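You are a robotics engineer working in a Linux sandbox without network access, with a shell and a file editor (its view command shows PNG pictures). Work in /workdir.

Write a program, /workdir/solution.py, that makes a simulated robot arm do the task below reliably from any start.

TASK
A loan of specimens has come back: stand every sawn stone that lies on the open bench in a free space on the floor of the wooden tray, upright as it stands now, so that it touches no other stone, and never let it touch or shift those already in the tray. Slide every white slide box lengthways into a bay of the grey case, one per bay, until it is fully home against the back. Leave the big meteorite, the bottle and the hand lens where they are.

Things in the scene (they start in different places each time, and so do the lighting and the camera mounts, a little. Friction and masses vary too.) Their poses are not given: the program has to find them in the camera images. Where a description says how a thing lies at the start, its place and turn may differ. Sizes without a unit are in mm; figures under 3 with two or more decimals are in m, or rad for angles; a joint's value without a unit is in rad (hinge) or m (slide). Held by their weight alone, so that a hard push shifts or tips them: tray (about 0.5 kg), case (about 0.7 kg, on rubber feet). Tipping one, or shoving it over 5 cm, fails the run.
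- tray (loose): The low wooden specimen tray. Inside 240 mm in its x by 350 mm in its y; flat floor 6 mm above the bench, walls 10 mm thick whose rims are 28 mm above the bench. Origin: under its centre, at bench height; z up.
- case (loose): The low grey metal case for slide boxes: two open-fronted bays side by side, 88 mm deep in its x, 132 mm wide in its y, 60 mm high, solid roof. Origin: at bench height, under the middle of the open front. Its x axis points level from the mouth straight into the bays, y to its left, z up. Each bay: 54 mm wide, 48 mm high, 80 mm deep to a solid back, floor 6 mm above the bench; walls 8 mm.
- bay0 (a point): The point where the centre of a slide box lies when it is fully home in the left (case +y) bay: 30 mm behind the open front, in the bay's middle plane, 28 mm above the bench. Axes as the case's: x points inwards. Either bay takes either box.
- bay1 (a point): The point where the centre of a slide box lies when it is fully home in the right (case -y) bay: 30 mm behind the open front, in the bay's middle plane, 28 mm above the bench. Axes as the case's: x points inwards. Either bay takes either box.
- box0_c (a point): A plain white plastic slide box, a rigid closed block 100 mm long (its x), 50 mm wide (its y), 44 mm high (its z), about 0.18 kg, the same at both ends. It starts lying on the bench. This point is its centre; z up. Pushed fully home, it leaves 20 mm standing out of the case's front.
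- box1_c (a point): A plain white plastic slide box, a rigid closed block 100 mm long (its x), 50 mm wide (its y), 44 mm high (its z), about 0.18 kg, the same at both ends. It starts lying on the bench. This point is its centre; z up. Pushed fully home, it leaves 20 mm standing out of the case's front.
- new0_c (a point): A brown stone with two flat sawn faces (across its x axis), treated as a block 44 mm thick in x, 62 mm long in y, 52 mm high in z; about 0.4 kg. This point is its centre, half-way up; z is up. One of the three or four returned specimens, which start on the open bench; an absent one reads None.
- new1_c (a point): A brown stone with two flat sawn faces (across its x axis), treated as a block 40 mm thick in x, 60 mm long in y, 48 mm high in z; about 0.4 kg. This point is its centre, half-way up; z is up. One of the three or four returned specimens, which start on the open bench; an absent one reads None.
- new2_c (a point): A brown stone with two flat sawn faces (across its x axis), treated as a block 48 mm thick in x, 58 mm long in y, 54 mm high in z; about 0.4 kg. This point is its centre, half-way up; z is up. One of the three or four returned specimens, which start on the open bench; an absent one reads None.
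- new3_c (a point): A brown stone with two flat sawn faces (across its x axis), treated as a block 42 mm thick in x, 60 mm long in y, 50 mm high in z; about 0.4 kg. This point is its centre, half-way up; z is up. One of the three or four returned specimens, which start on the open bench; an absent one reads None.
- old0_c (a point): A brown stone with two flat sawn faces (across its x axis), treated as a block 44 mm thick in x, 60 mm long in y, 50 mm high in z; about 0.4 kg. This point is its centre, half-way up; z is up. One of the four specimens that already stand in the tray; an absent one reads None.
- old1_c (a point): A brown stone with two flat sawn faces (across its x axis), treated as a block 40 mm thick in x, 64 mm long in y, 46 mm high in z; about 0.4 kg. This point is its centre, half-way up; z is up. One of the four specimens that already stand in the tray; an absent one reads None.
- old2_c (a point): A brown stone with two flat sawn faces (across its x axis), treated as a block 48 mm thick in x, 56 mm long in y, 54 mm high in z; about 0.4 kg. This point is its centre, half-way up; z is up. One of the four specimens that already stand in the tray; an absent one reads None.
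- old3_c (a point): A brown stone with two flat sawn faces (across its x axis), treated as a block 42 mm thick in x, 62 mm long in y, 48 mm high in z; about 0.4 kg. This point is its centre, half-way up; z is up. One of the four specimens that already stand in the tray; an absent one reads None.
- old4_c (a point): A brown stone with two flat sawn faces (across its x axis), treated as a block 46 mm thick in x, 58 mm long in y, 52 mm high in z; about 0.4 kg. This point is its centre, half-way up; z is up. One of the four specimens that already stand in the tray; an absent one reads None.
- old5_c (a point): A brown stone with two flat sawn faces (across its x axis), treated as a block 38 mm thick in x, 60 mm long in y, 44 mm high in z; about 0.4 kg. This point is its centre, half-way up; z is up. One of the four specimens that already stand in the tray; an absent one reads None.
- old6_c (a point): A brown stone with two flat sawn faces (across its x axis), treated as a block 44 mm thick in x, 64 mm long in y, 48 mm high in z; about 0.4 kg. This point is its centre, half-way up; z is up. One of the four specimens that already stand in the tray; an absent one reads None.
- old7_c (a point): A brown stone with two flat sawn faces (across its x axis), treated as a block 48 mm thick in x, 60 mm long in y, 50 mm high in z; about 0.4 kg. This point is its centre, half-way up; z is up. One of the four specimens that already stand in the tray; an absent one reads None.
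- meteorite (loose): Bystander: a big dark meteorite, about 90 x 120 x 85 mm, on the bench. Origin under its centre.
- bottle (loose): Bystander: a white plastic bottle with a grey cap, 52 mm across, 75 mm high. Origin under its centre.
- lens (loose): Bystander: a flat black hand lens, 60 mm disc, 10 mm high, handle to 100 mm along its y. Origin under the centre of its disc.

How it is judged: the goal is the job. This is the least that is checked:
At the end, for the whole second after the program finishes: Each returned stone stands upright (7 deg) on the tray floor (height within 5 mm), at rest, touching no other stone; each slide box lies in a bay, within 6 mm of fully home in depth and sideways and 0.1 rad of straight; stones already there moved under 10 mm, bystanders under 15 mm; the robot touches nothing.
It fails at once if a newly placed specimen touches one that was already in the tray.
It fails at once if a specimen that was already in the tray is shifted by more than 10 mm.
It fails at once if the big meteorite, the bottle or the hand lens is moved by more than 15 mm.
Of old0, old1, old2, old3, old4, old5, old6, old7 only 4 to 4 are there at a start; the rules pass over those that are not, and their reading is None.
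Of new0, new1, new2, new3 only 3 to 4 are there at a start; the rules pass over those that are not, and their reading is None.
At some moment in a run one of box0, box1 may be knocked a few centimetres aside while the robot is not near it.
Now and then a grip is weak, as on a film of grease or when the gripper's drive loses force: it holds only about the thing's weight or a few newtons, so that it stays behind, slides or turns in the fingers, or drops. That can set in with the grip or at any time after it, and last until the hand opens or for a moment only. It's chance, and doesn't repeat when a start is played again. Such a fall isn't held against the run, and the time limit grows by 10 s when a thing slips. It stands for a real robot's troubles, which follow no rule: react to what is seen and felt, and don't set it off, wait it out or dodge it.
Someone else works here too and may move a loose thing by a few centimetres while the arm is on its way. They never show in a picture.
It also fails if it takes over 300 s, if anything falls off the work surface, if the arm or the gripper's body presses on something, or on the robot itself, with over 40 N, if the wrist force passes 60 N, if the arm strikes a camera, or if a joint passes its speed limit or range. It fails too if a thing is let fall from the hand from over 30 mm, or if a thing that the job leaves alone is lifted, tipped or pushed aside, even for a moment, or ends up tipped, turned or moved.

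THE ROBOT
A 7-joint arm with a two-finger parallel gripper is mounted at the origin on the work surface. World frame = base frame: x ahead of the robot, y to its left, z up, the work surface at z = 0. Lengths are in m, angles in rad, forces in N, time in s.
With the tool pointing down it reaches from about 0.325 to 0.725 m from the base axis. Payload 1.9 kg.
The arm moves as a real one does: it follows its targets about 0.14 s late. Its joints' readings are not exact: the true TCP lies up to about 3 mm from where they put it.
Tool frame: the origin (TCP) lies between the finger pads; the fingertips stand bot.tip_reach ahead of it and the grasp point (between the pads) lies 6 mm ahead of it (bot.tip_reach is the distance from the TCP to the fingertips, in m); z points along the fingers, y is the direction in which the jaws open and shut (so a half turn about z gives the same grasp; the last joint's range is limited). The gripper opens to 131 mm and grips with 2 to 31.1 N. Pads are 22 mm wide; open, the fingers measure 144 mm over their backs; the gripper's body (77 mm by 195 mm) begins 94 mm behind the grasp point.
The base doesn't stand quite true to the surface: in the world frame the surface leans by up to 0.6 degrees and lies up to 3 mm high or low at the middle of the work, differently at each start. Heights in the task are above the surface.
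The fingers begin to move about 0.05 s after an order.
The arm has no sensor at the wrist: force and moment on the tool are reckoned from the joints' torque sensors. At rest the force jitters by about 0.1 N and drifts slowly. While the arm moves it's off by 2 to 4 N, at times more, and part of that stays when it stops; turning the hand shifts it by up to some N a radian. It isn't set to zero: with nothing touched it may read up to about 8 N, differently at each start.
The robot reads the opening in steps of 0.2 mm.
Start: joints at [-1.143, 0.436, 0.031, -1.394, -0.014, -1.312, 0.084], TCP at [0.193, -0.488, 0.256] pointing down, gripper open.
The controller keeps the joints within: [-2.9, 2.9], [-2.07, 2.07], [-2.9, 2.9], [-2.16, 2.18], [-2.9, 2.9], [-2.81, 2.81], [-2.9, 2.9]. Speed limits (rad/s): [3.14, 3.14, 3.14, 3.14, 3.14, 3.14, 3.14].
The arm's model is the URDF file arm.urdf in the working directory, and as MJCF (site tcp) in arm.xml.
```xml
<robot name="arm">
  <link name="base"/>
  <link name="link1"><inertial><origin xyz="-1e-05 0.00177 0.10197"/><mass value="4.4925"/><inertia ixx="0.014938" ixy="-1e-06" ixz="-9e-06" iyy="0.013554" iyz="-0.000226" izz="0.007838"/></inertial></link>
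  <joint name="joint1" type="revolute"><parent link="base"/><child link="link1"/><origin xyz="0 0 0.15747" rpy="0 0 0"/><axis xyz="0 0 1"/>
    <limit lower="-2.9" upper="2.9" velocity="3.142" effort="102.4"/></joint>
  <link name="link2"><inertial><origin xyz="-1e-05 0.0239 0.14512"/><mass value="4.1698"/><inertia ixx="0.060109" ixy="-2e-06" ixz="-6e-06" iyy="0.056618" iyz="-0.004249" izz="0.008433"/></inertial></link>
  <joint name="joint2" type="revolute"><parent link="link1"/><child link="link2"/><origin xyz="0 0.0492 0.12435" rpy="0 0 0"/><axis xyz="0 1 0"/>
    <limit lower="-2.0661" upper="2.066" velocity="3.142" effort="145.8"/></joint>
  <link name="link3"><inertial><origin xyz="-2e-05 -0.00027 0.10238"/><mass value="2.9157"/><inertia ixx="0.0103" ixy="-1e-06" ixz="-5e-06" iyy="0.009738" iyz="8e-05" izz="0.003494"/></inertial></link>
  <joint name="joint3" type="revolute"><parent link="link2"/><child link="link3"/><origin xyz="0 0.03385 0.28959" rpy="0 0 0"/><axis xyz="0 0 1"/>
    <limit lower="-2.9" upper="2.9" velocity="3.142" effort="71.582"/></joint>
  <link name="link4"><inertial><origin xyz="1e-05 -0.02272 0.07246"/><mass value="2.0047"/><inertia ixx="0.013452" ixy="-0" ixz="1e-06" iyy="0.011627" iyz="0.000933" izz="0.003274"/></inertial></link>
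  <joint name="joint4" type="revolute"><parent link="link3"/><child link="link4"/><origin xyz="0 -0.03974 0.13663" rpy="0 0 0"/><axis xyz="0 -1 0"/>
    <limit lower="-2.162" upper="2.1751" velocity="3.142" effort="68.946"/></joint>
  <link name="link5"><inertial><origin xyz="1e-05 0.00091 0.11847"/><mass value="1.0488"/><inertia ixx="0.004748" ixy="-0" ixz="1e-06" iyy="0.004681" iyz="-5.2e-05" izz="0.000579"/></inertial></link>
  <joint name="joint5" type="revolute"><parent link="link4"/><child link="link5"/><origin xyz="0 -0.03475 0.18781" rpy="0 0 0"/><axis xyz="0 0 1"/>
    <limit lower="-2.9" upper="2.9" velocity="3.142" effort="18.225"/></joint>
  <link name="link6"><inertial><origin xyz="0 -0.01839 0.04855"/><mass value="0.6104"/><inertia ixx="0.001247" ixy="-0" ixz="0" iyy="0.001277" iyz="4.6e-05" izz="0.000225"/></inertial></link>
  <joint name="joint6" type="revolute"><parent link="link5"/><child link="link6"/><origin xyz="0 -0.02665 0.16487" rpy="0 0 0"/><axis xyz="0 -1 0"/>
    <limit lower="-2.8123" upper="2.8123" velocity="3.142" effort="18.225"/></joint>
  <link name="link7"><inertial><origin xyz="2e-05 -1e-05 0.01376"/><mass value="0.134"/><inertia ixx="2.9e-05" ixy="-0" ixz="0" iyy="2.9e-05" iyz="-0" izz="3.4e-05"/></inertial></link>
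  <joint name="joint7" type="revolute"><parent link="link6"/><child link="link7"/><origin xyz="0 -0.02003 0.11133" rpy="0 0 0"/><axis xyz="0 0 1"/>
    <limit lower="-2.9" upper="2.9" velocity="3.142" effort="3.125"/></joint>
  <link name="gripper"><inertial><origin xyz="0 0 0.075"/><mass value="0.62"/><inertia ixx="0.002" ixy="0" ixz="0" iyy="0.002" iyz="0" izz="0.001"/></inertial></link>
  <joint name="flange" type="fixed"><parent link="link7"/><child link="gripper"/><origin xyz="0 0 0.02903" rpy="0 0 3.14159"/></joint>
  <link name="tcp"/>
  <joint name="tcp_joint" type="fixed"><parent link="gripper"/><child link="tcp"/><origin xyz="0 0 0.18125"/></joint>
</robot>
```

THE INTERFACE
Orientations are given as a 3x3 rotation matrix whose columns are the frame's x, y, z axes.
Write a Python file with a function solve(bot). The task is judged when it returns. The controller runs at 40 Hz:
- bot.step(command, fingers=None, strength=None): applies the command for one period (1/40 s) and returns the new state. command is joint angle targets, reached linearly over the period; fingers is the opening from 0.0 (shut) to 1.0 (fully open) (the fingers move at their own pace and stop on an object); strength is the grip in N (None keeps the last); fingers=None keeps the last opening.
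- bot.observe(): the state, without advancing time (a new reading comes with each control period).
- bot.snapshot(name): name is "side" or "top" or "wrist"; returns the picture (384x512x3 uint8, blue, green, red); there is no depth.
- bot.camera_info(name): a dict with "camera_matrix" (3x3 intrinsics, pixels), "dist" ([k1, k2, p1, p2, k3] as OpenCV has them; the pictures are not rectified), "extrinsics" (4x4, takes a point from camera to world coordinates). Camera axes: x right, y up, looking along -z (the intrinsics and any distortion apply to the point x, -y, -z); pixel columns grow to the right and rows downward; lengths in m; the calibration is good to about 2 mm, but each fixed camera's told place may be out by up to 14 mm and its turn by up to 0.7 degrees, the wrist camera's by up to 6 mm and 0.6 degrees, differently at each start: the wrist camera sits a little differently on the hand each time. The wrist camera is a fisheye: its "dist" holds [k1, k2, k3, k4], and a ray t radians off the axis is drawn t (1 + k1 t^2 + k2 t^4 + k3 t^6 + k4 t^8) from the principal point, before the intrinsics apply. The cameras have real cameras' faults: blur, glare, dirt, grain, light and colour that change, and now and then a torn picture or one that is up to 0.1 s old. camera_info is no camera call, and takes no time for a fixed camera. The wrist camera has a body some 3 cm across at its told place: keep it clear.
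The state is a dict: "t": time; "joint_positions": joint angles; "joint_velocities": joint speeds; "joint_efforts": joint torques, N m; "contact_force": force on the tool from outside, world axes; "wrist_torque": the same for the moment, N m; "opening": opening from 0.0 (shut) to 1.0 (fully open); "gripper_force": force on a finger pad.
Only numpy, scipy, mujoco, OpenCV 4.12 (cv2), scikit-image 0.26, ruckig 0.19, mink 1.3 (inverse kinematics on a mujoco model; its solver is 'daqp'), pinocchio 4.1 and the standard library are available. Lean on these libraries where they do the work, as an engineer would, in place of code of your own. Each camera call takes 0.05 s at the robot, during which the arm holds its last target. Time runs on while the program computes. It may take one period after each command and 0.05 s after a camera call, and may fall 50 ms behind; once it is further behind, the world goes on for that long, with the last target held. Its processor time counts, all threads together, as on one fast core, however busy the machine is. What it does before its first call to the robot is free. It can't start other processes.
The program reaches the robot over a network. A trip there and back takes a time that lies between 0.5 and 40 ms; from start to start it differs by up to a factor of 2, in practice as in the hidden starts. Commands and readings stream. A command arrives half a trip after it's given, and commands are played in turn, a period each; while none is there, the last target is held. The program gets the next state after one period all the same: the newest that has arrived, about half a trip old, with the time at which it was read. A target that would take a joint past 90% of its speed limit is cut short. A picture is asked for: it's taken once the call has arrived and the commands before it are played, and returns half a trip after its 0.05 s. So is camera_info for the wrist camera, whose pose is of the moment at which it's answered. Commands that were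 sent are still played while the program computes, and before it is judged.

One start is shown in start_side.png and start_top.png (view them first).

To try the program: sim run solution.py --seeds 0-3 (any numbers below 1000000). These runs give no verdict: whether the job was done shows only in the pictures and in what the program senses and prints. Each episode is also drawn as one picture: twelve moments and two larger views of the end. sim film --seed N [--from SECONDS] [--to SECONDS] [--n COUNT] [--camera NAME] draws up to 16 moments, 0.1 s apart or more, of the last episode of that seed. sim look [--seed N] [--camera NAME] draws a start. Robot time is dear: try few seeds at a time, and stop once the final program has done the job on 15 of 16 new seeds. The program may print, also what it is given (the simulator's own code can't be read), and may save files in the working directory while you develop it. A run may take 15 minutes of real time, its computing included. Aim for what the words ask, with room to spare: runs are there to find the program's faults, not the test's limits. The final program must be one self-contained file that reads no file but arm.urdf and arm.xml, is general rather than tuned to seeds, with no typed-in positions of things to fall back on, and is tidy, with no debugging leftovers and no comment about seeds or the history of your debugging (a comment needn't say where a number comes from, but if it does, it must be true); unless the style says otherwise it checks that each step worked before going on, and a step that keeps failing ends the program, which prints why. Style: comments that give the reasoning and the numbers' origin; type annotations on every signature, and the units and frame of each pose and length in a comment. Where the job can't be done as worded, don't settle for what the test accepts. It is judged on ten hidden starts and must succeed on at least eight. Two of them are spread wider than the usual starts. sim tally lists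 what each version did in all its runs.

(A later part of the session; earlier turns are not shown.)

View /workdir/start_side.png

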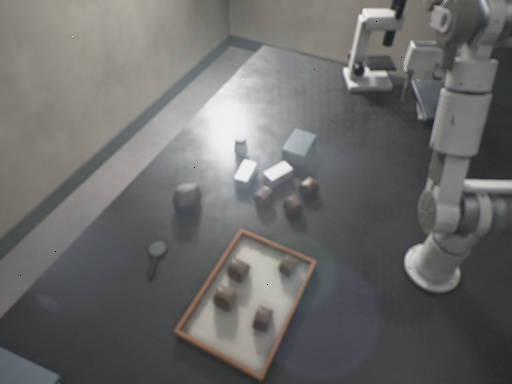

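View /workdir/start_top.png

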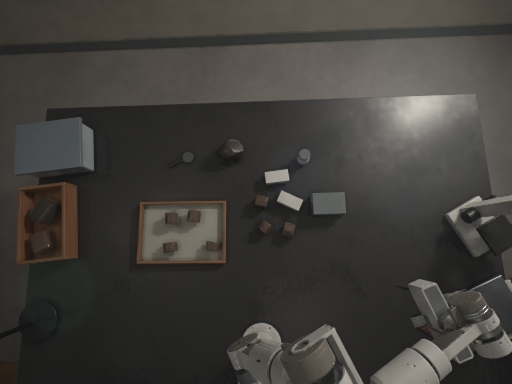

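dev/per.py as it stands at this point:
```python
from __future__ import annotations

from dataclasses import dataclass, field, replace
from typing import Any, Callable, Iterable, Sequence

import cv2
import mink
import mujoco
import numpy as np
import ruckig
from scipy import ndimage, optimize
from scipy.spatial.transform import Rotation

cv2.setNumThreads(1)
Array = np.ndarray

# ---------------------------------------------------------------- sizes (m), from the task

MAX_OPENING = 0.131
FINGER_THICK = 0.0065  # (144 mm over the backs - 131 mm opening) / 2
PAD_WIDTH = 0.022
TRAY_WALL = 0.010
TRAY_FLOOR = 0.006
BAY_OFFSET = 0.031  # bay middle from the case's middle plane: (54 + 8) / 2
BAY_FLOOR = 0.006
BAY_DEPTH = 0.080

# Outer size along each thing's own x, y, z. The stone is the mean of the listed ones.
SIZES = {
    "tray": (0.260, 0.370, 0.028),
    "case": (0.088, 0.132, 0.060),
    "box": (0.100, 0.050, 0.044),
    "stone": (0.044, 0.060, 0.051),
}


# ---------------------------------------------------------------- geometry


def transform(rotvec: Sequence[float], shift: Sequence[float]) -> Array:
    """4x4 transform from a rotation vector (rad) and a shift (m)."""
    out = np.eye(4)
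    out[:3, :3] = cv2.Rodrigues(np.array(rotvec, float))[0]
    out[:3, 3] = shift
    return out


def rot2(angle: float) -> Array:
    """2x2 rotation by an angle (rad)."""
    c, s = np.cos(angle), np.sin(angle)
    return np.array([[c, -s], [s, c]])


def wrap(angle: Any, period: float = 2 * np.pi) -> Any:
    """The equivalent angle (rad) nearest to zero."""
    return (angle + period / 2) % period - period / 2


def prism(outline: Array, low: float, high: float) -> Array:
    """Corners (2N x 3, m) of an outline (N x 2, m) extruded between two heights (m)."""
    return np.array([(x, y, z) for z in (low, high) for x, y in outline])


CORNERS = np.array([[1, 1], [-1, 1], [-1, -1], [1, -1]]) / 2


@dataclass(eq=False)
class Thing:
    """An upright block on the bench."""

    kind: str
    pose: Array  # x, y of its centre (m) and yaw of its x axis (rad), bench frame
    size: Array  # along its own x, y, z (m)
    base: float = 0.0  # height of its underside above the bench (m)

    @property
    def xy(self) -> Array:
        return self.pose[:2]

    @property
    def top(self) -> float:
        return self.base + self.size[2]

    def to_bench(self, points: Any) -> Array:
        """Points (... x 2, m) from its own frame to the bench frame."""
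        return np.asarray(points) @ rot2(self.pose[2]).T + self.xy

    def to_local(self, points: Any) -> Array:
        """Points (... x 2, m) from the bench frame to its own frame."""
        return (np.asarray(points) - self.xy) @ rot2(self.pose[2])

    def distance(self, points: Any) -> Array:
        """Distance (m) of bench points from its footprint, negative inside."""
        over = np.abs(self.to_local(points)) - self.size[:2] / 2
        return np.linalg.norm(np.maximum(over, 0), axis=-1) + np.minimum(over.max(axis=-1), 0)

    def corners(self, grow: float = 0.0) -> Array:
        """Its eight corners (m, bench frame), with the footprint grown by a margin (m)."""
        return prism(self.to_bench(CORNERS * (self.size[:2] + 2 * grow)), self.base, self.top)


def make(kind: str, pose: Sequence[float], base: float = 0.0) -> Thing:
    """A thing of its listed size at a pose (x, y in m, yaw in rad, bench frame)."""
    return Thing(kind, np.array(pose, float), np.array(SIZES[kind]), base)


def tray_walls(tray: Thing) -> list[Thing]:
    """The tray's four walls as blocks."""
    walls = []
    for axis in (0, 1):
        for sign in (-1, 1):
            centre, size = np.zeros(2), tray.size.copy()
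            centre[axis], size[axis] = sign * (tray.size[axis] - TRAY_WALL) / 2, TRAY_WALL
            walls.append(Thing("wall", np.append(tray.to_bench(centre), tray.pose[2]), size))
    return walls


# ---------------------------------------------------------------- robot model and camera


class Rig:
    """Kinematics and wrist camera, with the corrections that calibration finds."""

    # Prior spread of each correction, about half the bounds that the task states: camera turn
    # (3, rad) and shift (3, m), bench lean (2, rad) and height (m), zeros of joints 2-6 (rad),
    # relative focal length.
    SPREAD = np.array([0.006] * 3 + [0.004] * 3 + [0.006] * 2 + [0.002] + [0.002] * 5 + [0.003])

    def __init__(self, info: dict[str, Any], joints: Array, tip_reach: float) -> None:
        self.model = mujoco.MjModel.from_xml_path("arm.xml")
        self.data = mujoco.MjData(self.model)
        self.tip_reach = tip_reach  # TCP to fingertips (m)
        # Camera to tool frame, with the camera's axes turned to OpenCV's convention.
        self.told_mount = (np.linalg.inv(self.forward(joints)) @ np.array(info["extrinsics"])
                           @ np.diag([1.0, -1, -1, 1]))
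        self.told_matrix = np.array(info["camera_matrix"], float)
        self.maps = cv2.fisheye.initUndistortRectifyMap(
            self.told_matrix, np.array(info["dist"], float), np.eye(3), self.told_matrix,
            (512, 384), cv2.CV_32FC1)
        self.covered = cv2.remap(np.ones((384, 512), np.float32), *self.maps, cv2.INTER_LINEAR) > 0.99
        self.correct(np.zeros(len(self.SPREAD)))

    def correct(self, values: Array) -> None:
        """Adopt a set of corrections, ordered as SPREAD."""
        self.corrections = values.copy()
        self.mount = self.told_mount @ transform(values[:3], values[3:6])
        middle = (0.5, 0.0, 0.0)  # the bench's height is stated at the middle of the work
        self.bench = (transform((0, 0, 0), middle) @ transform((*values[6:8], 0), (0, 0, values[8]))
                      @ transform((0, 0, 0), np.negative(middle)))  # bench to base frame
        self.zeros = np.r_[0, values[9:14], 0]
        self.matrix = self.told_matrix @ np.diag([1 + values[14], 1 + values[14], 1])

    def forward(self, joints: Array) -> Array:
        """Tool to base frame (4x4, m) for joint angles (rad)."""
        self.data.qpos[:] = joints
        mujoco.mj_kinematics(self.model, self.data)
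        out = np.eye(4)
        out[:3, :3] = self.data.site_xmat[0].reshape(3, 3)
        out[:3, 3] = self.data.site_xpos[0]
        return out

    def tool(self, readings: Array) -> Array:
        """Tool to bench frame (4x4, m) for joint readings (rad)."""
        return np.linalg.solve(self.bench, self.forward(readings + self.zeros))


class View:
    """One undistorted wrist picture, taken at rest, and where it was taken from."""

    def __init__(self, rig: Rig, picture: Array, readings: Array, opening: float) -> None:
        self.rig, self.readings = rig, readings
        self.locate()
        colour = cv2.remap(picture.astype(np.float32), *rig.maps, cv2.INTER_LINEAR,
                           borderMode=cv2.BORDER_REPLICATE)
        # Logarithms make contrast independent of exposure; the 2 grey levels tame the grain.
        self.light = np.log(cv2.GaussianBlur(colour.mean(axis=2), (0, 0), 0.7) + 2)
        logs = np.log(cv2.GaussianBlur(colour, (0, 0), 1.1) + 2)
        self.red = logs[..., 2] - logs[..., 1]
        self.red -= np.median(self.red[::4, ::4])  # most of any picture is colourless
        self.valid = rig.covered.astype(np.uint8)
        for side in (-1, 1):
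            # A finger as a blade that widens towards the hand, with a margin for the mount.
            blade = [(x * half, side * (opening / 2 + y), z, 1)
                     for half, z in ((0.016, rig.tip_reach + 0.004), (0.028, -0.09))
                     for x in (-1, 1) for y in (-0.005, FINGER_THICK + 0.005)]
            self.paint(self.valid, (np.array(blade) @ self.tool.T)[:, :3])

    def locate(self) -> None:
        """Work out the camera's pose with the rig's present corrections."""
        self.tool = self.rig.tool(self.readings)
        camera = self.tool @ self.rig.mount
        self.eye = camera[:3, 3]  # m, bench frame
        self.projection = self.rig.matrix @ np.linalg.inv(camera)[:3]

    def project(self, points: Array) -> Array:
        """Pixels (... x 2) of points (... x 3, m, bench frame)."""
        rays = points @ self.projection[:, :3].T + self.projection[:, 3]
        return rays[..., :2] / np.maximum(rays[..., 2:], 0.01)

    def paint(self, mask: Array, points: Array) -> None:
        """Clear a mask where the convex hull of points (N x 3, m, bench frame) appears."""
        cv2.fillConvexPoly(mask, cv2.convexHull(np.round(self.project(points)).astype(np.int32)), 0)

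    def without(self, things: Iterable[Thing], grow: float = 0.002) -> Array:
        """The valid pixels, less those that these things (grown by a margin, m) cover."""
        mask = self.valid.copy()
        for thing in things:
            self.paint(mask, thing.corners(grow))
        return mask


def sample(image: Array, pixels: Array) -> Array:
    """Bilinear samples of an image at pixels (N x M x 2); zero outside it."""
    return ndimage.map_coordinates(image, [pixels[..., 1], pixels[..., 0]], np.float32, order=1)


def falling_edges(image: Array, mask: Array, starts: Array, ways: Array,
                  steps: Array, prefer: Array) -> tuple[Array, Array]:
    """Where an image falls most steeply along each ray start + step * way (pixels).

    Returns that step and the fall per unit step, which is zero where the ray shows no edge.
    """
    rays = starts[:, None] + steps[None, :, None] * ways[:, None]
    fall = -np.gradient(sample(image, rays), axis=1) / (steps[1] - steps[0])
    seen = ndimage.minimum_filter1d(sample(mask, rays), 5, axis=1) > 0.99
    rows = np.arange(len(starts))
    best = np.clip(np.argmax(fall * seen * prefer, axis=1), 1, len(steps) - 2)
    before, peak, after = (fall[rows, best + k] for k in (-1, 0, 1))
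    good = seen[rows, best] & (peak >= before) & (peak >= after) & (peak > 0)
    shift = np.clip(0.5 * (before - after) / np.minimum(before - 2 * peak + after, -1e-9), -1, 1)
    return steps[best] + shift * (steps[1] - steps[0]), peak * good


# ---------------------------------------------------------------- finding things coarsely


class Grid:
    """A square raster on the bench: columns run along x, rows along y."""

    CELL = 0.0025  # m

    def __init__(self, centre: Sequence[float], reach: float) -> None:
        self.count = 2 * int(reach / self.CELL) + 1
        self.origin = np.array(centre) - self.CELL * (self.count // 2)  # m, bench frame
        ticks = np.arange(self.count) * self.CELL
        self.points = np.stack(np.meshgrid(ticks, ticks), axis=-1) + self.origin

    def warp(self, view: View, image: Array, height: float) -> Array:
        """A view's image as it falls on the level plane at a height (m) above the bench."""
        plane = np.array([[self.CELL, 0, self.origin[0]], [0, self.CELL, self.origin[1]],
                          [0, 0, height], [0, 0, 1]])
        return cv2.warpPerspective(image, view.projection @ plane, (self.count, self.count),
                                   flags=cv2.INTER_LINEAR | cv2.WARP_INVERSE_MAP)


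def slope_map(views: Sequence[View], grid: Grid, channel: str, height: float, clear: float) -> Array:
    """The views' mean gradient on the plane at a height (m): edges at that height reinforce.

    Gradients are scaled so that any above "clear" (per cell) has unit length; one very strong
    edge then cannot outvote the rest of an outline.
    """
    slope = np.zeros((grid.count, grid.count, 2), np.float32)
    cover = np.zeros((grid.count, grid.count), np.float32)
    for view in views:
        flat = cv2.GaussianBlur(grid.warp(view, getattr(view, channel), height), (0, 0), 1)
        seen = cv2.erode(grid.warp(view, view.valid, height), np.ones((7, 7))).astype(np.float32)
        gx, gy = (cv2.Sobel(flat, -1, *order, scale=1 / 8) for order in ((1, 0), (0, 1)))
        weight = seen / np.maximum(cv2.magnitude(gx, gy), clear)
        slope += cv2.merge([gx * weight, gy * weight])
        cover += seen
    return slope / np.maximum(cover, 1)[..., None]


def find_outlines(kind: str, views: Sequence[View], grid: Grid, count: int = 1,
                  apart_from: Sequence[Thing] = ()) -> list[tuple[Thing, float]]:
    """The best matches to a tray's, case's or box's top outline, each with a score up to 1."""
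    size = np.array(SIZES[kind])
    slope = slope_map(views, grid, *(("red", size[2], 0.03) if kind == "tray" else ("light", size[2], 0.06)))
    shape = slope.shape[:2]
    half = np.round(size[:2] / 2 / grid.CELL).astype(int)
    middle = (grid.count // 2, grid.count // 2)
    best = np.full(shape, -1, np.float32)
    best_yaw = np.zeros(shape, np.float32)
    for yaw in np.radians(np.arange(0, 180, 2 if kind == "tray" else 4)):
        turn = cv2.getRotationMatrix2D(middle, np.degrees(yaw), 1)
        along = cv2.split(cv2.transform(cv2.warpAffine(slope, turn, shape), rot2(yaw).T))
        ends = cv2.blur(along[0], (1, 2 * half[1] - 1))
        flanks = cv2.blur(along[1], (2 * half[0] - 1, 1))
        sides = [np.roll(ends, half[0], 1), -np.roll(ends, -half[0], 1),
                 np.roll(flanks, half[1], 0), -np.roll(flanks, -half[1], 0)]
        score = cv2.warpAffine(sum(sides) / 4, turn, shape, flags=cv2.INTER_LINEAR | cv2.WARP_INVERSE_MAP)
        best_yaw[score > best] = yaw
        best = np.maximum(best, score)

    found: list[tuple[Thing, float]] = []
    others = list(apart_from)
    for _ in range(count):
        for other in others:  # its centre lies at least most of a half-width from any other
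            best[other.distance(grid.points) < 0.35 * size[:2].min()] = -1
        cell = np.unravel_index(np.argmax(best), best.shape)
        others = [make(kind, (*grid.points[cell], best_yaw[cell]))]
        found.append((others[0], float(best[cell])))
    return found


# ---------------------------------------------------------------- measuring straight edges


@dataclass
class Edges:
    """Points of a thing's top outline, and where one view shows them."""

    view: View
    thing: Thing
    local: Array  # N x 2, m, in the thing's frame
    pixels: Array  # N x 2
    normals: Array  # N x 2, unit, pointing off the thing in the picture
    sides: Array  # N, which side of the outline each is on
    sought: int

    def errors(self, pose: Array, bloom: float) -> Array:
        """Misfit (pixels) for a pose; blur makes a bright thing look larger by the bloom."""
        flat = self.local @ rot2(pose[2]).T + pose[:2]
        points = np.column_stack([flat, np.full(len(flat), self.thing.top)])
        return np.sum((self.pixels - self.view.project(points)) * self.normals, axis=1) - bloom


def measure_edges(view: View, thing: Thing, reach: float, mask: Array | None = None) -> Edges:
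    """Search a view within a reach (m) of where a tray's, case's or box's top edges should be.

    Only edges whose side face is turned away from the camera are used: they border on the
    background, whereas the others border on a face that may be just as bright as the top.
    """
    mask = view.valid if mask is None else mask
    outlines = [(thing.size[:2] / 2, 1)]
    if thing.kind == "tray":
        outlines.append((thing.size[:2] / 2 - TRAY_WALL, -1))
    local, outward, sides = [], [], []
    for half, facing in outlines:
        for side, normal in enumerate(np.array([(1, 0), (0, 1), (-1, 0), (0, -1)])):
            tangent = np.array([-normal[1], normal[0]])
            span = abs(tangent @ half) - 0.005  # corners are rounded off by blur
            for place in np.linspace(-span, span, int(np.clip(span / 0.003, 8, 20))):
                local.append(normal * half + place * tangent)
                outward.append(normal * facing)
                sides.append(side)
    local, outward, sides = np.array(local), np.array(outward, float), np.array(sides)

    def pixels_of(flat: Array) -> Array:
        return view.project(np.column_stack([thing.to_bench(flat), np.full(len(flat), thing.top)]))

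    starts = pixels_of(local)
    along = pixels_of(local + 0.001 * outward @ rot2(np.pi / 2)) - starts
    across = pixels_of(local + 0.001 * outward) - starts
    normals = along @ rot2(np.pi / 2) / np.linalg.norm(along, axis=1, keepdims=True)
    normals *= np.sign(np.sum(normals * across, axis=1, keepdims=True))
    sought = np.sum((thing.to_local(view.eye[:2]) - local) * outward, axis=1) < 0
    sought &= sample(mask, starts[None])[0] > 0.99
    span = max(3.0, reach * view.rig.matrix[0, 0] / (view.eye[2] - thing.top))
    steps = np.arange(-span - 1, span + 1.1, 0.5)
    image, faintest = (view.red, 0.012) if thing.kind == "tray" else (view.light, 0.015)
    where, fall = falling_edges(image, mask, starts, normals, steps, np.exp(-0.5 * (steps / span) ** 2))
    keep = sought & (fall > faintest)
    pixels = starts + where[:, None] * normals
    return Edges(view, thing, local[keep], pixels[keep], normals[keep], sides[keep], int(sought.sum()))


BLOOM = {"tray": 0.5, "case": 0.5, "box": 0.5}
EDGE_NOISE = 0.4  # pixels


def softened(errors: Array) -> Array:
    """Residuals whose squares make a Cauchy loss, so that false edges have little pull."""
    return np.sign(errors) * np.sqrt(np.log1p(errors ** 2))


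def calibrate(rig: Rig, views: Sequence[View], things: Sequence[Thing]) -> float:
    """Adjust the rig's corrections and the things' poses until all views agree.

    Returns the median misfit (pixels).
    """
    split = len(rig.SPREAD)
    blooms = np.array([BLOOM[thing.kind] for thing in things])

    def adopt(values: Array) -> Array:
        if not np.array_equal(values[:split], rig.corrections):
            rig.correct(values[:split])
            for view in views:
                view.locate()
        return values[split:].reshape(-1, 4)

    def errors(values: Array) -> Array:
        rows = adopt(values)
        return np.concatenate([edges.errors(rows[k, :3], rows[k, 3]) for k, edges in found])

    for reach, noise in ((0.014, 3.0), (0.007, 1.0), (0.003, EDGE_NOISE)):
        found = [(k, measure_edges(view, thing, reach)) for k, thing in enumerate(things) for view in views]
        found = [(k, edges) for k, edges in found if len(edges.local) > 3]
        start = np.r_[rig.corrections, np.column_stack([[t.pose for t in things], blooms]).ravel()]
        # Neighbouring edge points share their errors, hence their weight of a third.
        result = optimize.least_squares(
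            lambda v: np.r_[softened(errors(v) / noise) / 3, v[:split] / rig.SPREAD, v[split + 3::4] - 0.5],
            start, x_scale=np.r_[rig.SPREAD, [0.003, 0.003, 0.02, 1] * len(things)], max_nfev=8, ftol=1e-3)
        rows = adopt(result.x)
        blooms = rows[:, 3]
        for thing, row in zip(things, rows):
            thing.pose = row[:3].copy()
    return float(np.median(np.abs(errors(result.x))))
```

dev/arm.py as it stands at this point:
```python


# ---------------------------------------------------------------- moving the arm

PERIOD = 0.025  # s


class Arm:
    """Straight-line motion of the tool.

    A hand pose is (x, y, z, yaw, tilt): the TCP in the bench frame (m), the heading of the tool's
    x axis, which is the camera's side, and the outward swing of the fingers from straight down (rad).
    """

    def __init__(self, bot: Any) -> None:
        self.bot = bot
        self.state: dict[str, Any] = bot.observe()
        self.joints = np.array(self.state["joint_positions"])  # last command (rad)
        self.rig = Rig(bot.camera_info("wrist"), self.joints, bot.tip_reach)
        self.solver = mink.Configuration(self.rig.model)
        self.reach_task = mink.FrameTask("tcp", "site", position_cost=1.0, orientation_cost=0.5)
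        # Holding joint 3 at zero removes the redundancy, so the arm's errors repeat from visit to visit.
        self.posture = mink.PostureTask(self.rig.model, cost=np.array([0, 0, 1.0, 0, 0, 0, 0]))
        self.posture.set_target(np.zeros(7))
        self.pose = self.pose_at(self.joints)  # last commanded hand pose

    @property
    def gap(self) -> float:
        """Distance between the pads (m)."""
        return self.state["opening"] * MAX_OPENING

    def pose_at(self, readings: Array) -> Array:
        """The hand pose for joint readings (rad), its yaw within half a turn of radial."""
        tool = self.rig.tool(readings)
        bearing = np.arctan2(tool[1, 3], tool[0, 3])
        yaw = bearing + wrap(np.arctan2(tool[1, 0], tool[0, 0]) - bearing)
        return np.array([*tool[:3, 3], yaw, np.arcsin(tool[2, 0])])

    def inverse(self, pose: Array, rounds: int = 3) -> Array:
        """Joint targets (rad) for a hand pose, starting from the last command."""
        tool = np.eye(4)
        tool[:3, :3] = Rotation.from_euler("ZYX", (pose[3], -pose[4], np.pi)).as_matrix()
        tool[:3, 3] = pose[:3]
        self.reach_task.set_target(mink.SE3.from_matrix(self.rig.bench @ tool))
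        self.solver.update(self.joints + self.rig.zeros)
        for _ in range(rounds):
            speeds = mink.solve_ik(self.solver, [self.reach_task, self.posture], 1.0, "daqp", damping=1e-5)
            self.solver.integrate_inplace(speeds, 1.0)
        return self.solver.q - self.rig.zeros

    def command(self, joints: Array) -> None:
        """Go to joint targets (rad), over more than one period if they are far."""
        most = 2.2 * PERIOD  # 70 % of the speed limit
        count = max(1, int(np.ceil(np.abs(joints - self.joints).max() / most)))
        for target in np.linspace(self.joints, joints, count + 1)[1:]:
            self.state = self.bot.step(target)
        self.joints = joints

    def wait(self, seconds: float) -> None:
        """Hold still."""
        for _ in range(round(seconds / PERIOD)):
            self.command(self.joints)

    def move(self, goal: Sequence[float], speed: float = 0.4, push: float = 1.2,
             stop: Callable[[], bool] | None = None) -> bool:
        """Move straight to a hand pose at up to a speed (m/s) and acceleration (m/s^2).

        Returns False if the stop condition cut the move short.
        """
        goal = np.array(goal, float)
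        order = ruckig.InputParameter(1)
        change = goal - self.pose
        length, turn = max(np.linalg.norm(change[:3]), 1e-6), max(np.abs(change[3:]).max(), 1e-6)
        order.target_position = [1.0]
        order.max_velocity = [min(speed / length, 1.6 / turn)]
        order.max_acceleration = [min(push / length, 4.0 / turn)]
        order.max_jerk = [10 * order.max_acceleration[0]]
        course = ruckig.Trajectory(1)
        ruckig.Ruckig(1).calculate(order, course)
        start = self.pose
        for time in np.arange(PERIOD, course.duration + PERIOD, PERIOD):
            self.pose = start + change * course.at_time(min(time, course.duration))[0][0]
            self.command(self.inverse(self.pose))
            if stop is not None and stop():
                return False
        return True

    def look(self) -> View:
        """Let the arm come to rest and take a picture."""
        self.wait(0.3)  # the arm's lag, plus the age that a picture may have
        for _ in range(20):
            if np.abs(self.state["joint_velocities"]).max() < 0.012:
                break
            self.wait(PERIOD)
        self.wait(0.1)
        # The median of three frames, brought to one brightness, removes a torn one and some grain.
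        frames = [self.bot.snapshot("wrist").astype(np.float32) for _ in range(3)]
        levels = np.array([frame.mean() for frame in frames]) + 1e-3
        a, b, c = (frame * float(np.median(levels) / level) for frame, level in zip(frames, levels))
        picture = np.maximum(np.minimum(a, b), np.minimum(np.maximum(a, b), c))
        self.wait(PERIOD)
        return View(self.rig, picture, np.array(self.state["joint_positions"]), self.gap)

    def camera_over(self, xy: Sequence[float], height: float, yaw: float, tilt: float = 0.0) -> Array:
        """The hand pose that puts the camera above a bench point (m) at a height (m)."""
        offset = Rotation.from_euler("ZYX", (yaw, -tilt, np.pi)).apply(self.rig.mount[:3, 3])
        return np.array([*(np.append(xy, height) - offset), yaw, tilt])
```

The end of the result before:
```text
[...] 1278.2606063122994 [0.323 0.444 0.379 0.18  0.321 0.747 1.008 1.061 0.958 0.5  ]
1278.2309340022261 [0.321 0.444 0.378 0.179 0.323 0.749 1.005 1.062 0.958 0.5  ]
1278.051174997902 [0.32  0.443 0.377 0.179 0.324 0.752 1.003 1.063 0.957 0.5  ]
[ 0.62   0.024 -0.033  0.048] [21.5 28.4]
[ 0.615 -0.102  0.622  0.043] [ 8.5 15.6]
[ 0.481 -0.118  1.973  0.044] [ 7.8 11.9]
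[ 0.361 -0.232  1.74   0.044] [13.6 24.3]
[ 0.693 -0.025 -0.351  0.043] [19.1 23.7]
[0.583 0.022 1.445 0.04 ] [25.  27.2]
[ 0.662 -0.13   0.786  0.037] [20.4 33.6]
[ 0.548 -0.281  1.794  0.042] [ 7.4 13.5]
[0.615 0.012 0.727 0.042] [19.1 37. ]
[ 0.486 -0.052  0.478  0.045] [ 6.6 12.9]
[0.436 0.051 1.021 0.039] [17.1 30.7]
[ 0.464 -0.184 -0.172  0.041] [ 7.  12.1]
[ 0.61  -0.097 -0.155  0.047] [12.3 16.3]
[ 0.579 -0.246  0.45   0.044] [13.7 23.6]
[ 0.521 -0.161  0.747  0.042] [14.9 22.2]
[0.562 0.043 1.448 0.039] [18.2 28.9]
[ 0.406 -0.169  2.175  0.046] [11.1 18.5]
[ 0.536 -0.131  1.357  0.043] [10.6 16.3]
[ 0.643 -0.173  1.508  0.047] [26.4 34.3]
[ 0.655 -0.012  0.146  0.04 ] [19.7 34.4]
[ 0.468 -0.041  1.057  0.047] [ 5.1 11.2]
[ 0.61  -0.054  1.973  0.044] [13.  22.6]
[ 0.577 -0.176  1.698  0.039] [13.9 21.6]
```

```bash
cd /workdir; cat > solution.py <<'E'
"""Put returned stones into the specimen tray and slide the slide boxes into their case.

All measuring is done with the wrist camera. A first sweep finds everything, and the known sizes
of tray, case and boxes then calibrate the camera mount, the joint zeros and the bench's lean.
After that the program works one job at a time: look closely, grip, carry, set down by touch,
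look again. When a step goes wrong it sweeps the bench anew and plans from what it sees.

Units are metres, radians, newtons and seconds. Unless a comment says otherwise, positions are in
the bench frame: the robot's base frame, tilted and shifted so that the bench top is z = 0.
"""

from __future__ import annotations

from dataclasses import dataclass, field, replace
from typing import Any, Callable, Iterable, Sequence

import cv2
import mink
import mujoco
import numpy as np
import ruckig
from scipy import ndimage, optimize
from scipy.spatial.transform import Rotation
from skimage.graph import route_through_array

cv2.setNumThreads(1)  # the time of all threads counts, so more of them gain nothing
Array = np.ndarray

# ------------------------------------------------------------------ sizes (m), from the task

MAX_OPENING = 0.131
FINGER_THICK = 0.0065  # (144 mm over the backs - 131 mm opening) / 2
PAD_WIDTH = 0.022
TRAY_WALL = 0.010
FLOOR = 0.006  # height of the tray's floor, and of the bays' floors
BAY_SIDES = (0.031, -0.031)  # bay middles along the case's y: (54 mm bay + 8 mm wall) / 2
BAY_DEPTH = 0.080
OLD_STONES, FEWEST_NEW, MOST_NEW = 4, 3, 4

# Outer size along each thing's own x, y, z. A stone's is the mean of the returned ones. The
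# bystanders count as round: the meteorite and bottle with a margin, the lens with its handle.
SIZES = {
    "tray": (0.260, 0.370, 0.028),
    "case": (0.088, 0.132, 0.060),
    "box": (0.100, 0.050, 0.044),
    "stone": (0.044, 0.060, 0.051),
    "meteorite": (0.135, 0.135, 0.085),
    "bottle": (0.060, 0.060, 0.075),
    "lens": (0.200, 0.200, 0.010),
}
BYSTANDERS = ("meteorite", "bottle", "lens")


class Setback(Exception):
    """A step did not work, but a fresh look at the bench may allow another try."""


class Impossible(Exception):
    """The job cannot go on."""


# ------------------------------------------------------------------ geometry


def transform(rotvec: Sequence[float], shift: Sequence[float]) -> Array:
    """4x4 transform from a rotation vector (rad) and a shift (m)."""
    out = np.eye(4)
    out[:3, :3] = cv2.Rodrigues(np.array(rotvec, float))[0]
    out[:3, 3] = shift
    return out


def rot2(angle: float) -> Array:
    """2x2 rotation by an angle (rad)."""
    c, s = np.cos(angle), np.sin(angle)
    return np.array([[c, -s], [s, c]])


def wrap(angle: float, period: float = 2 * np.pi) -> float:
    """The equivalent angle (rad) nearest to zero."""
    return (angle + period / 2) % period - period / 2


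def bearing(xy: Sequence[float]) -> float:
    """Direction (rad) of a bench point (m) from the robot's axis."""
    return float(np.arctan2(xy[1], xy[0]))


def lattice(xs: Array, ys: Array) -> Array:
    """All points (rows x columns x 2) with these coordinates; columns run along x."""
    return np.stack(np.meshgrid(xs, ys), axis=-1)


@dataclass(eq=False)
class Thing:
    """An upright block, or for a bystander an upright cylinder."""

    kind: str
    pose: Array  # x, y of its centre (m) and yaw of its x axis (rad), bench frame
    size: Array  # along its own x, y, z (m)
    base: float = 0.0  # height of its underside above the bench (m); FLOOR in tray or case
    old: bool = False  # a stone that stood in the tray from the start
    outlines: list[Outline] = field(default_factory=list)  # a stone's, since it last moved

    @property
    def xy(self) -> Array:
        """Its centre (m, bench frame)."""
        return self.pose[:2]

    @property
    def top(self) -> float:
        """Height of its top above the bench (m)."""
        return self.base + self.size[2]

    def to_bench(self, points: Any) -> Array:
        """Points (... x 2, m) from its own frame to the bench frame."""
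        return np.asarray(points) @ rot2(self.pose[2]).T + self.xy

    def to_local(self, points: Any) -> Array:
        """Points (... x 2, m) from the bench frame to its own frame."""
        return (np.asarray(points) - self.xy) @ rot2(self.pose[2])

    def distance(self, points: Any) -> Array:
        """Distance (m) of bench points (... x 2, m) from its footprint, negative inside."""
        local = self.to_local(points)
        if self.kind in BYSTANDERS:
            return np.hypot(local[..., 0], local[..., 1]) - self.size[0] / 2
        x, y = np.abs(local[..., 0]) - self.size[0] / 2, np.abs(local[..., 1]) - self.size[1] / 2
        return np.hypot(np.maximum(x, 0), np.maximum(y, 0)) + np.minimum(np.maximum(x, y), 0)

    def corners(self, grow: float = 0.0) -> Array:
        """Its eight corners (m, bench frame), with the footprint grown by a margin (m)."""
        flat = self.to_bench(np.array([(1, 1), (-1, 1), (-1, -1), (1, -1)]) * (self.size[:2] / 2 + grow))
        return np.array([(x, y, z) for z in (self.base, self.top) for x, y in flat])


def make(kind: str, xy: Sequence[float], yaw: float = 0.0, base: float = 0.0) -> Thing:
    """A thing of its listed size at a place (m), yaw (rad) and height (m) in the bench frame."""
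    return Thing(kind, np.array([*xy, yaw], float), np.array(SIZES[kind]), base)


def tray_walls(tray: Thing) -> list[Thing]:
    """The tray's four walls as blocks."""
    walls = []
    for axis in (0, 1):
        for sign in (-1, 1):
            centre, size = np.zeros(2), tray.size.copy()
            centre[axis], size[axis] = sign * (tray.size[axis] - TRAY_WALL) / 2, TRAY_WALL
            walls.append(Thing("wall", np.append(tray.to_bench(centre), tray.pose[2]), size))
    return walls


def clearance(points: Array, things: Iterable[Thing]) -> Array:
    """Distance (m, at most 1) from bench points (... x 2, m) to the nearest of the things."""
    nearest = np.ones(np.shape(points)[:-1])
    for thing in things:
        nearest = np.minimum(nearest, thing.distance(points))
    return nearest


def rim(length: float, width: float) -> Array:
    """Points (N x 2, m) round a centred rectangle (m): corners and quarter points."""
    shares = lattice(np.linspace(-0.5, 0.5, 5), np.linspace(-0.5, 0.5, 5)).reshape(-1, 2)
    return shares[np.abs(shares).max(axis=1) == 0.5] * (length, width)


# ------------------------------------------------------------------ robot model and camera


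class Rig:
    """Kinematics and wrist camera, with the corrections that calibration finds."""

    # Prior spread of each correction: camera turn (3, rad) and shift (3, m), bench lean (2, rad)
    # and height (m), each about 60 % of the task's bound; zeros of joints 2-6 (rad), of the
    # size that makes the stated 3 mm at the TCP; relative focal length.
    SPREAD = np.array([0.006] * 3 + [0.004] * 3 + [0.006] * 2 + [0.002] + [0.002] * 5 + [0.003])

    def __init__(self, info: dict[str, Any], readings: Array, tip_reach: float) -> None:
        """Takes the wrist camera's info, the joint readings (rad) it goes with, and tip_reach (m)."""
        self.model = mujoco.MjModel.from_xml_path("arm.xml")
        self.data = mujoco.MjData(self.model)
        self.tip_reach = tip_reach
        # Camera to tool frame (m), with the camera's axes turned to OpenCV's convention.
        self.told_mount = (np.linalg.inv(self.forward(readings)) @ np.array(info["extrinsics"])
                           @ np.diag([1.0, -1, -1, 1]))
        self.told_matrix = np.array(info["camera_matrix"], float)
        self.maps = cv2.fisheye.initUndistortRectifyMap(
            self.told_matrix, np.array(info["dist"], float), np.eye(3), self.told_matrix,
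            (512, 384), cv2.CV_32FC1)
        self.covered = cv2.remap(np.ones((384, 512), np.float32), *self.maps, cv2.INTER_LINEAR) > 0.99
        self.correct(np.zeros(len(self.SPREAD)))

    def correct(self, values: Array) -> None:
        """Adopt a set of corrections, ordered as SPREAD."""
        self.corrections = values.copy()
        self.mount = self.told_mount @ transform(values[:3], values[3:6])
        # Bench to base frame. It pivots mid-way through the arm's reach, where the task bounds its height.
        self.bench = transform((*values[6:8], 0), (0.5, 0, values[8])) @ transform((0, 0, 0), (-0.5, 0, 0))
        self.zeros = np.r_[0, values[9:14], 0]
        self.matrix = self.told_matrix @ np.diag([1 + values[14], 1 + values[14], 1])

    def forward(self, joints: Array) -> Array:
        """Tool to base frame (4x4, m) for joint angles (rad)."""
        self.data.qpos[:] = joints
        mujoco.mj_kinematics(self.model, self.data)
        out = np.eye(4)
        out[:3, :3] = self.data.site_xmat[0].reshape(3, 3)
        out[:3, 3] = self.data.site_xpos[0]
        return out

    def tool(self, readings: Array) -> Array:
        """Tool to bench frame (4x4, m) for joint readings (rad)."""
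        return np.linalg.solve(self.bench, self.forward(readings + self.zeros))


class View:
    """One undistorted wrist picture, taken at rest, and where it was taken from."""

    def __init__(self, rig: Rig, picture: Array, readings: Array, gap: float) -> None:
        """Takes the raw picture, the joint readings (rad) and the gap between the pads (m)."""
        self.rig, self.readings = rig, readings
        self.locate()
        colour = cv2.remap(picture, *rig.maps, cv2.INTER_LINEAR, borderMode=cv2.BORDER_REPLICATE)
        # Logarithms make contrast independent of exposure; the 2 grey levels tame the grain.
        self.light = np.log(cv2.GaussianBlur(colour.mean(axis=2), (0, 0), 0.7) + 2)
        logs = np.log(cv2.GaussianBlur(colour, (0, 0), 1.1) + 2)
        self.red = logs[..., 2] - logs[..., 1]
        self.red -= np.median(self.red[::4, ::4])  # most of any picture is colourless
        self.valid = rig.covered.astype(np.uint8)
        for side in (-1, 1):
            # A finger as a blade that widens towards the hand (m, tool frame), with a margin.
            blade = [(x * half, side * (gap / 2 + y), z, 1)
                     for half, z in ((0.016, rig.tip_reach + 0.004), (0.028, -0.09))
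                     for x in (-1, 1) for y in (-0.005, FINGER_THICK + 0.005)]
            self.paint(self.valid, (np.array(blade) @ self.tool.T)[:, :3])

    def locate(self) -> None:
        """Work out the camera's pose with the rig's present corrections."""
        self.tool = self.rig.tool(self.readings)
        camera = self.tool @ self.rig.mount
        self.eye = camera[:3, 3]  # m, bench frame
        self.projection = self.rig.matrix @ np.linalg.inv(camera)[:3]

    def project(self, points: Array) -> Array:
        """Pixels (... x 2) of points (... x 3, m, bench frame)."""
        rays = points @ self.projection[:, :3].T + self.projection[:, 3]
        return rays[..., :2] / np.maximum(rays[..., 2:], 0.01)

    def project_flat(self, points: Array, height: float) -> Array:
        """Pixels (N x 2) of bench points (N x 2, m) at a height (m)."""
        return self.project(np.column_stack([points, np.full(len(points), height)]))

    def scale(self, point: Array) -> float:
        """Pixels per metre near a point (m, bench frame)."""
        return self.rig.matrix[0, 0] / np.linalg.norm(self.eye - point)

    def paint(self, mask: Array, points: Array) -> None:
        """Clear a mask where the convex hull of points (N x 3, m, bench frame) appears."""
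        cv2.fillConvexPoly(mask, cv2.convexHull(np.round(self.project(points)).astype(np.int32)), 0)

    def without(self, things: Iterable[Thing], grow: float = 0.0) -> Array:
        """The valid pixels, less those that these things (grown by a margin, m) cover."""
        mask = self.valid.copy()
        for thing in things:
            self.paint(mask, thing.corners(grow))
        return mask


def sample(image: Array, pixels: Array) -> Array:
    """Bilinear samples of an image at pixels (... x 2); zero outside it."""
    return ndimage.map_coordinates(image, [pixels[..., 1], pixels[..., 0]], np.float32, order=1)


def falling_edges(image: Array, mask: Array, starts: Array, ways: Array,
                  steps: Array, prefer: Array) -> tuple[Array, Array]:
    """Where an image falls most steeply along each ray start + step * way (pixels).

    Returns those pixels and the fall per pixel, which is zero where a ray shows no edge.
    """
    rays = starts[:, None] + steps[None, :, None] * ways[:, None]
    stride = steps[1] - steps[0]
    fall = -np.gradient(sample(image, rays), stride, axis=1)
    seen = ndimage.minimum_filter1d(sample(mask, rays), 5, axis=1) > 0.99
    rows = np.arange(len(starts))
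    best = np.clip(np.argmax(fall * seen * prefer, axis=1), 1, len(steps) - 2)
    # The centre of the fall around its peak locates the edge between pixels.
    near = np.clip(best[:, None] + np.arange(-3, 4), 0, len(steps) - 1)
    peak = fall[rows, best]
    weights = np.maximum(fall[rows[:, None], near] - 0.5 * peak[:, None], 1e-9)
    where = np.sum(weights * steps[near], axis=1) / weights.sum(axis=1)
    good = seen[rows, best] & (peak >= 0.9 * fall[rows[:, None], near].max(axis=1))
    return starts + where[:, None] * ways, peak * good


def softened(errors: Array) -> Array:
    """Residuals whose squares make a Cauchy loss, so that false edges have little pull."""
    return np.sign(errors) * np.sqrt(np.log1p(errors ** 2))


# ------------------------------------------------------------------ finding things coarsely


class Grid:
    """A square raster on the bench: columns run along x, rows along y."""

    CELL = 0.0025  # m

    def __init__(self, centre: Sequence[float], reach: float) -> None:
        """Covers a reach (m) to each side of a centre (m, bench frame)."""
        half = int(reach / self.CELL)
        ticks = np.arange(-half, half + 1) * self.CELL
        self.shape = (len(ticks), len(ticks))
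        self.points = lattice(ticks + centre[0], ticks + centre[1])

    def warp(self, view: View, image: Array, height: float) -> Array:
        """A view's image as it falls on the level plane at a height (m) above the bench."""
        x, y = self.points[0, 0]
        plane = np.array([[self.CELL, 0, x], [0, self.CELL, y], [0, 0, height], [0, 0, 1]])
        return cv2.warpPerspective(image, view.projection @ plane, self.shape,
                                   flags=cv2.INTER_LINEAR | cv2.WARP_INVERSE_MAP)

    def peak(self, score: Array, apart_from: Iterable[Thing], margin: float) -> tuple[int, ...]:
        """The best-scoring cell that lies at least a margin (m) outside some things."""
        allowed = clearance(self.points, apart_from) > margin
        return np.unravel_index(np.argmax(np.where(allowed, score, -np.inf)), self.shape)

    @classmethod
    def disc(cls, diameter: float) -> Array:
        """A round kernel of a diameter (m)."""
        return cv2.getStructuringElement(cv2.MORPH_ELLIPSE, (2 * round(diameter / cls.CELL / 2) + 1,) * 2)


def slope_map(views: Sequence[View], grid: Grid, height: float, by_colour: bool = False) -> Array:
    """The views' mean gradient on the plane at a height (m): edges at that height reinforce.

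    Every clear edge is scaled to unit length, so one strong edge cannot outvote the rest of an outline.
    """
    slope = np.zeros((*grid.shape, 2), np.float32)
    cover = np.zeros(grid.shape, np.float32)
    for view in views:
        image, clear = (view.red, 0.03) if by_colour else (view.light, 0.06)
        flat = cv2.GaussianBlur(grid.warp(view, image, height), (0, 0), 1)
        seen = cv2.erode(grid.warp(view, view.valid, height), np.ones((7, 7))).astype(np.float32)
        gx, gy = (cv2.Sobel(flat, -1, *order, scale=1 / 8) for order in ((1, 0), (0, 1)))
        weight = seen / np.maximum(cv2.magnitude(gx, gy), clear)
        slope += cv2.merge([gx * weight, gy * weight])
        cover += seen
    return slope / np.maximum(cover, 1)[..., None]


def find_blocks(kind: str, views: Sequence[View], grid: Grid, count: int,
                apart_from: Sequence[Thing]) -> list[Thing]:
    """Up to a count of good matches to the top outline of the tray, the case or a box."""
    size = np.array(SIZES[kind])
    slope = slope_map(views, grid, size[2], by_colour=kind == "tray")
    half = np.round(size[:2] / 2 / grid.CELL).astype(int)
    middle = (grid.shape[0] // 2, grid.shape[1] // 2)
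    best, best_yaw = np.zeros((2, *grid.shape), np.float32)
    for degrees in range(0, 180, 2 if kind == "tray" else 4):
        turn = cv2.getRotationMatrix2D(middle, degrees, 1)
        along = cv2.split(cv2.transform(cv2.warpAffine(slope, turn, grid.shape), rot2(np.radians(degrees)).T))
        ends = cv2.blur(along[0], (1, 2 * half[1] - 1))
        flanks = cv2.blur(along[1], (2 * half[0] - 1, 1))
        # The mean inward gradient on the four sides: 1 for a perfect outline, 0.5 for a mere corner.
        score = (np.roll(ends, half[0], 1) - np.roll(ends, -half[0], 1)
                 + np.roll(flanks, half[1], 0) - np.roll(flanks, -half[1], 0)) / 4
        score = cv2.warpAffine(score, turn, grid.shape, flags=cv2.INTER_LINEAR | cv2.WARP_INVERSE_MAP)
        best_yaw[score > best] = np.radians(degrees)
        best = np.maximum(best, score)
    found: list[Thing] = []
    for _ in range(count):
        cell = grid.peak(best, [*apart_from, *found], 0.35 * size[:2].min())
        if best[cell] > (0.4 if kind == "tray" else 0.55):
            found.append(make(kind, grid.points[cell], best_yaw[cell]))
    return found


def find_disc(kind: str, radius: float, views: Sequence[View], grid: Grid, apart_from: Sequence[Thing]) -> Thing:
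    """The bottle or the lens, by the bright disc of a radius (m) on its top."""
    slope = slope_map(views, grid, SIZES[kind][2])
    offsets = Grid((0, 0), radius + 0.01).points
    ring = np.exp(-0.5 * ((np.linalg.norm(offsets, axis=-1) - radius) / 0.002) ** 2)
    score = -sum(cv2.filter2D(slope[..., k], -1, ring * offsets[..., k]) for k in (0, 1))
    return make(kind, grid.points[grid.peak(score, apart_from, 0.02)])


def redness_map(views: Sequence[View], grid: Grid, hidden: Sequence[Thing]) -> Array:
    """The views' mean redness at about half a stone's height, with some things left out."""
    total, cover = np.zeros((2, *grid.shape), np.float32)
    for view in views:
        seen = grid.warp(view, view.without(hidden, 0.005), 0.03)
        total += seen * grid.warp(view, view.red, 0.03)
        cover += seen
    return total / np.maximum(cover, 1)


def find_meteorite(red: Array, grid: Grid, apart_from: Sequence[Thing]) -> Thing:
    """The meteorite: the only brownish patch that is wider than any stone."""
    wide = cv2.GaussianBlur(cv2.erode(cv2.GaussianBlur(red, (0, 0), 3), grid.disc(0.06)), (0, 0), 4)
    return make("meteorite", grid.points[grid.peak(wide, apart_from, 0.04)])


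def red_patches(red: Array, grid: Grid) -> list[Array]:
    """Centres (m, bench frame) of the stone-sized red patches, strongest first."""
    # Closing fills highlights, opening removes thin colour fringes, and what is wider than any
    # stone is background.
    red = cv2.morphologyEx(cv2.GaussianBlur(red, (0, 0), 1), cv2.MORPH_CLOSE, grid.disc(0.010))
    red = cv2.morphologyEx(red, cv2.MORPH_OPEN, grid.disc(0.020))
    strength = cv2.GaussianBlur(cv2.morphologyEx(red, cv2.MORPH_TOPHAT, grid.disc(0.075)), (0, 0), 5)
    peaks = (strength == cv2.dilate(strength, grid.disc(0.050))) & (strength > 0.015)
    return list(grid.points[peaks][np.argsort(-strength[peaks])])


# ------------------------------------------------------------------ measuring straight edges

# Blur makes a bright or red thing look larger by this much (pixels; from calibration fits).
BLOOM = {"tray": 1.1, "case": 0.4, "box": 0.4}
EDGE_NOISE = 0.4  # pixels


@dataclass
class Edges:
    """Points on the top outline of the tray, the case or a box, and where one view shows them."""

    view: View
    local: Array  # N x 2, m, in the thing's frame
    pixels: Array  # N x 2
    normals: Array  # N x 2, unit, pointing off the thing in the picture
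    sides: Array  # N, the side that each is on: 0 to 3 for +x, +y, -x, -y
    sought: Array  # 4, how many points of each side should have been visible

    def errors(self, pose: Array, top: float, bloom: float) -> Array:
        """Misfit (pixels) for a pose (m, m, rad), a height of the top (m) and a bloom (pixels)."""
        expected = self.view.project_flat(self.local @ rot2(pose[2]).T + pose[:2], top)
        return np.sum((self.pixels - expected) * self.normals, axis=1) - bloom


def measure_edges(view: View, thing: Thing, reach: float, mask: Array, graze: float = 0.0) -> Edges:
    """Search a view within a reach (m) of where a thing's top edges should be.

    Only edges whose side face is turned away from the camera, or towards it by less than the
    graze angle (rad), are used: the others border on a face that may be as bright as the top.
    """
    tray = thing.kind == "tray"
    half = thing.size[:2] / 2
    rows = []
    for extent, facing in ((half, 1), (half - TRAY_WALL, -1))[:1 + tray]:
        for side, normal in enumerate(np.array([(1, 0), (0, 1), (-1, 0), (0, -1)])):
            tangent = np.array([-normal[1], normal[0]])
            span = abs(tangent @ extent) - 0.004  # blur rounds the corners off
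            for place in np.linspace(-span, span, int(2 * span / (0.015 if tray else 0.003))):
                rows.append((*(normal * extent + place * tangent), *(normal * facing), side))
    table = np.array(rows)
    local, outward, sides = table[:, :2], table[:, 2:4], table[:, 4].astype(int)

    starts, along, across = (view.project_flat(thing.to_bench(local + 0.001 * step), thing.top)
                             for step in (0, outward @ rot2(np.pi / 2), outward))
    normals = (along - starts) @ rot2(np.pi / 2) / np.linalg.norm(along - starts, axis=1, keepdims=True)
    normals *= np.sign(np.sum(normals * (across - starts), axis=1, keepdims=True))
    depth = view.eye[2] - thing.top
    sought = np.sum((thing.to_local(view.eye[:2]) - local) * outward, axis=1) < graze * depth
    sought &= sample(mask, starts + np.array([-3, 0, 3])[:, None, None] * normals).min(axis=0) > 0.99
    span = max(3.0, reach * view.rig.matrix[0, 0] / depth)
    steps = np.arange(-span - 1, span + 1.1, 0.5)
    pixels, fall = falling_edges(view.red if tray else view.light, mask, starts, normals, steps,
                                 np.exp(-0.5 * (steps / span) ** 2))
    keep = sought & (fall > 0.012)  # a little above what grain makes
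    return Edges(view, local[keep], pixels[keep], normals[keep], sides[keep],
                 np.bincount(sides[sought], minlength=4))


@dataclass
class Match:
    """The outcome of fitting a block to its edges."""

    pose: Array  # x, y (m), yaw (rad), bench frame
    sought: Array  # per side, how many edge points should have been visible
    found: Array  # per side, how many lie on the fitted outline

    @property
    def refuted(self) -> bool:
        """Whether a side that is in plain view is missing."""
        return bool(np.any((self.sought >= 8) & (self.found < 0.3 * self.sought)))

    @property
    def complete(self) -> bool:
        """Whether both directions, and so the whole pose, are measured."""
        return min(self.found[0::2].sum(), self.found[1::2].sum()) >= 4


def fit_block(thing: Thing, views: Sequence[View], others: Sequence[Thing], graze: float = 0.0) -> Match:
    """Fit the pose of the tray, the case or a box, starting within about 6 mm of it."""
    masks = [view.without(others) for view in views]
    bloom, spread = BLOOM[thing.kind], np.array([0.005, 0.005, 0.08])  # spread: m, m, rad
    pose = thing.pose.copy()

    def residuals(trial: Array) -> Array:
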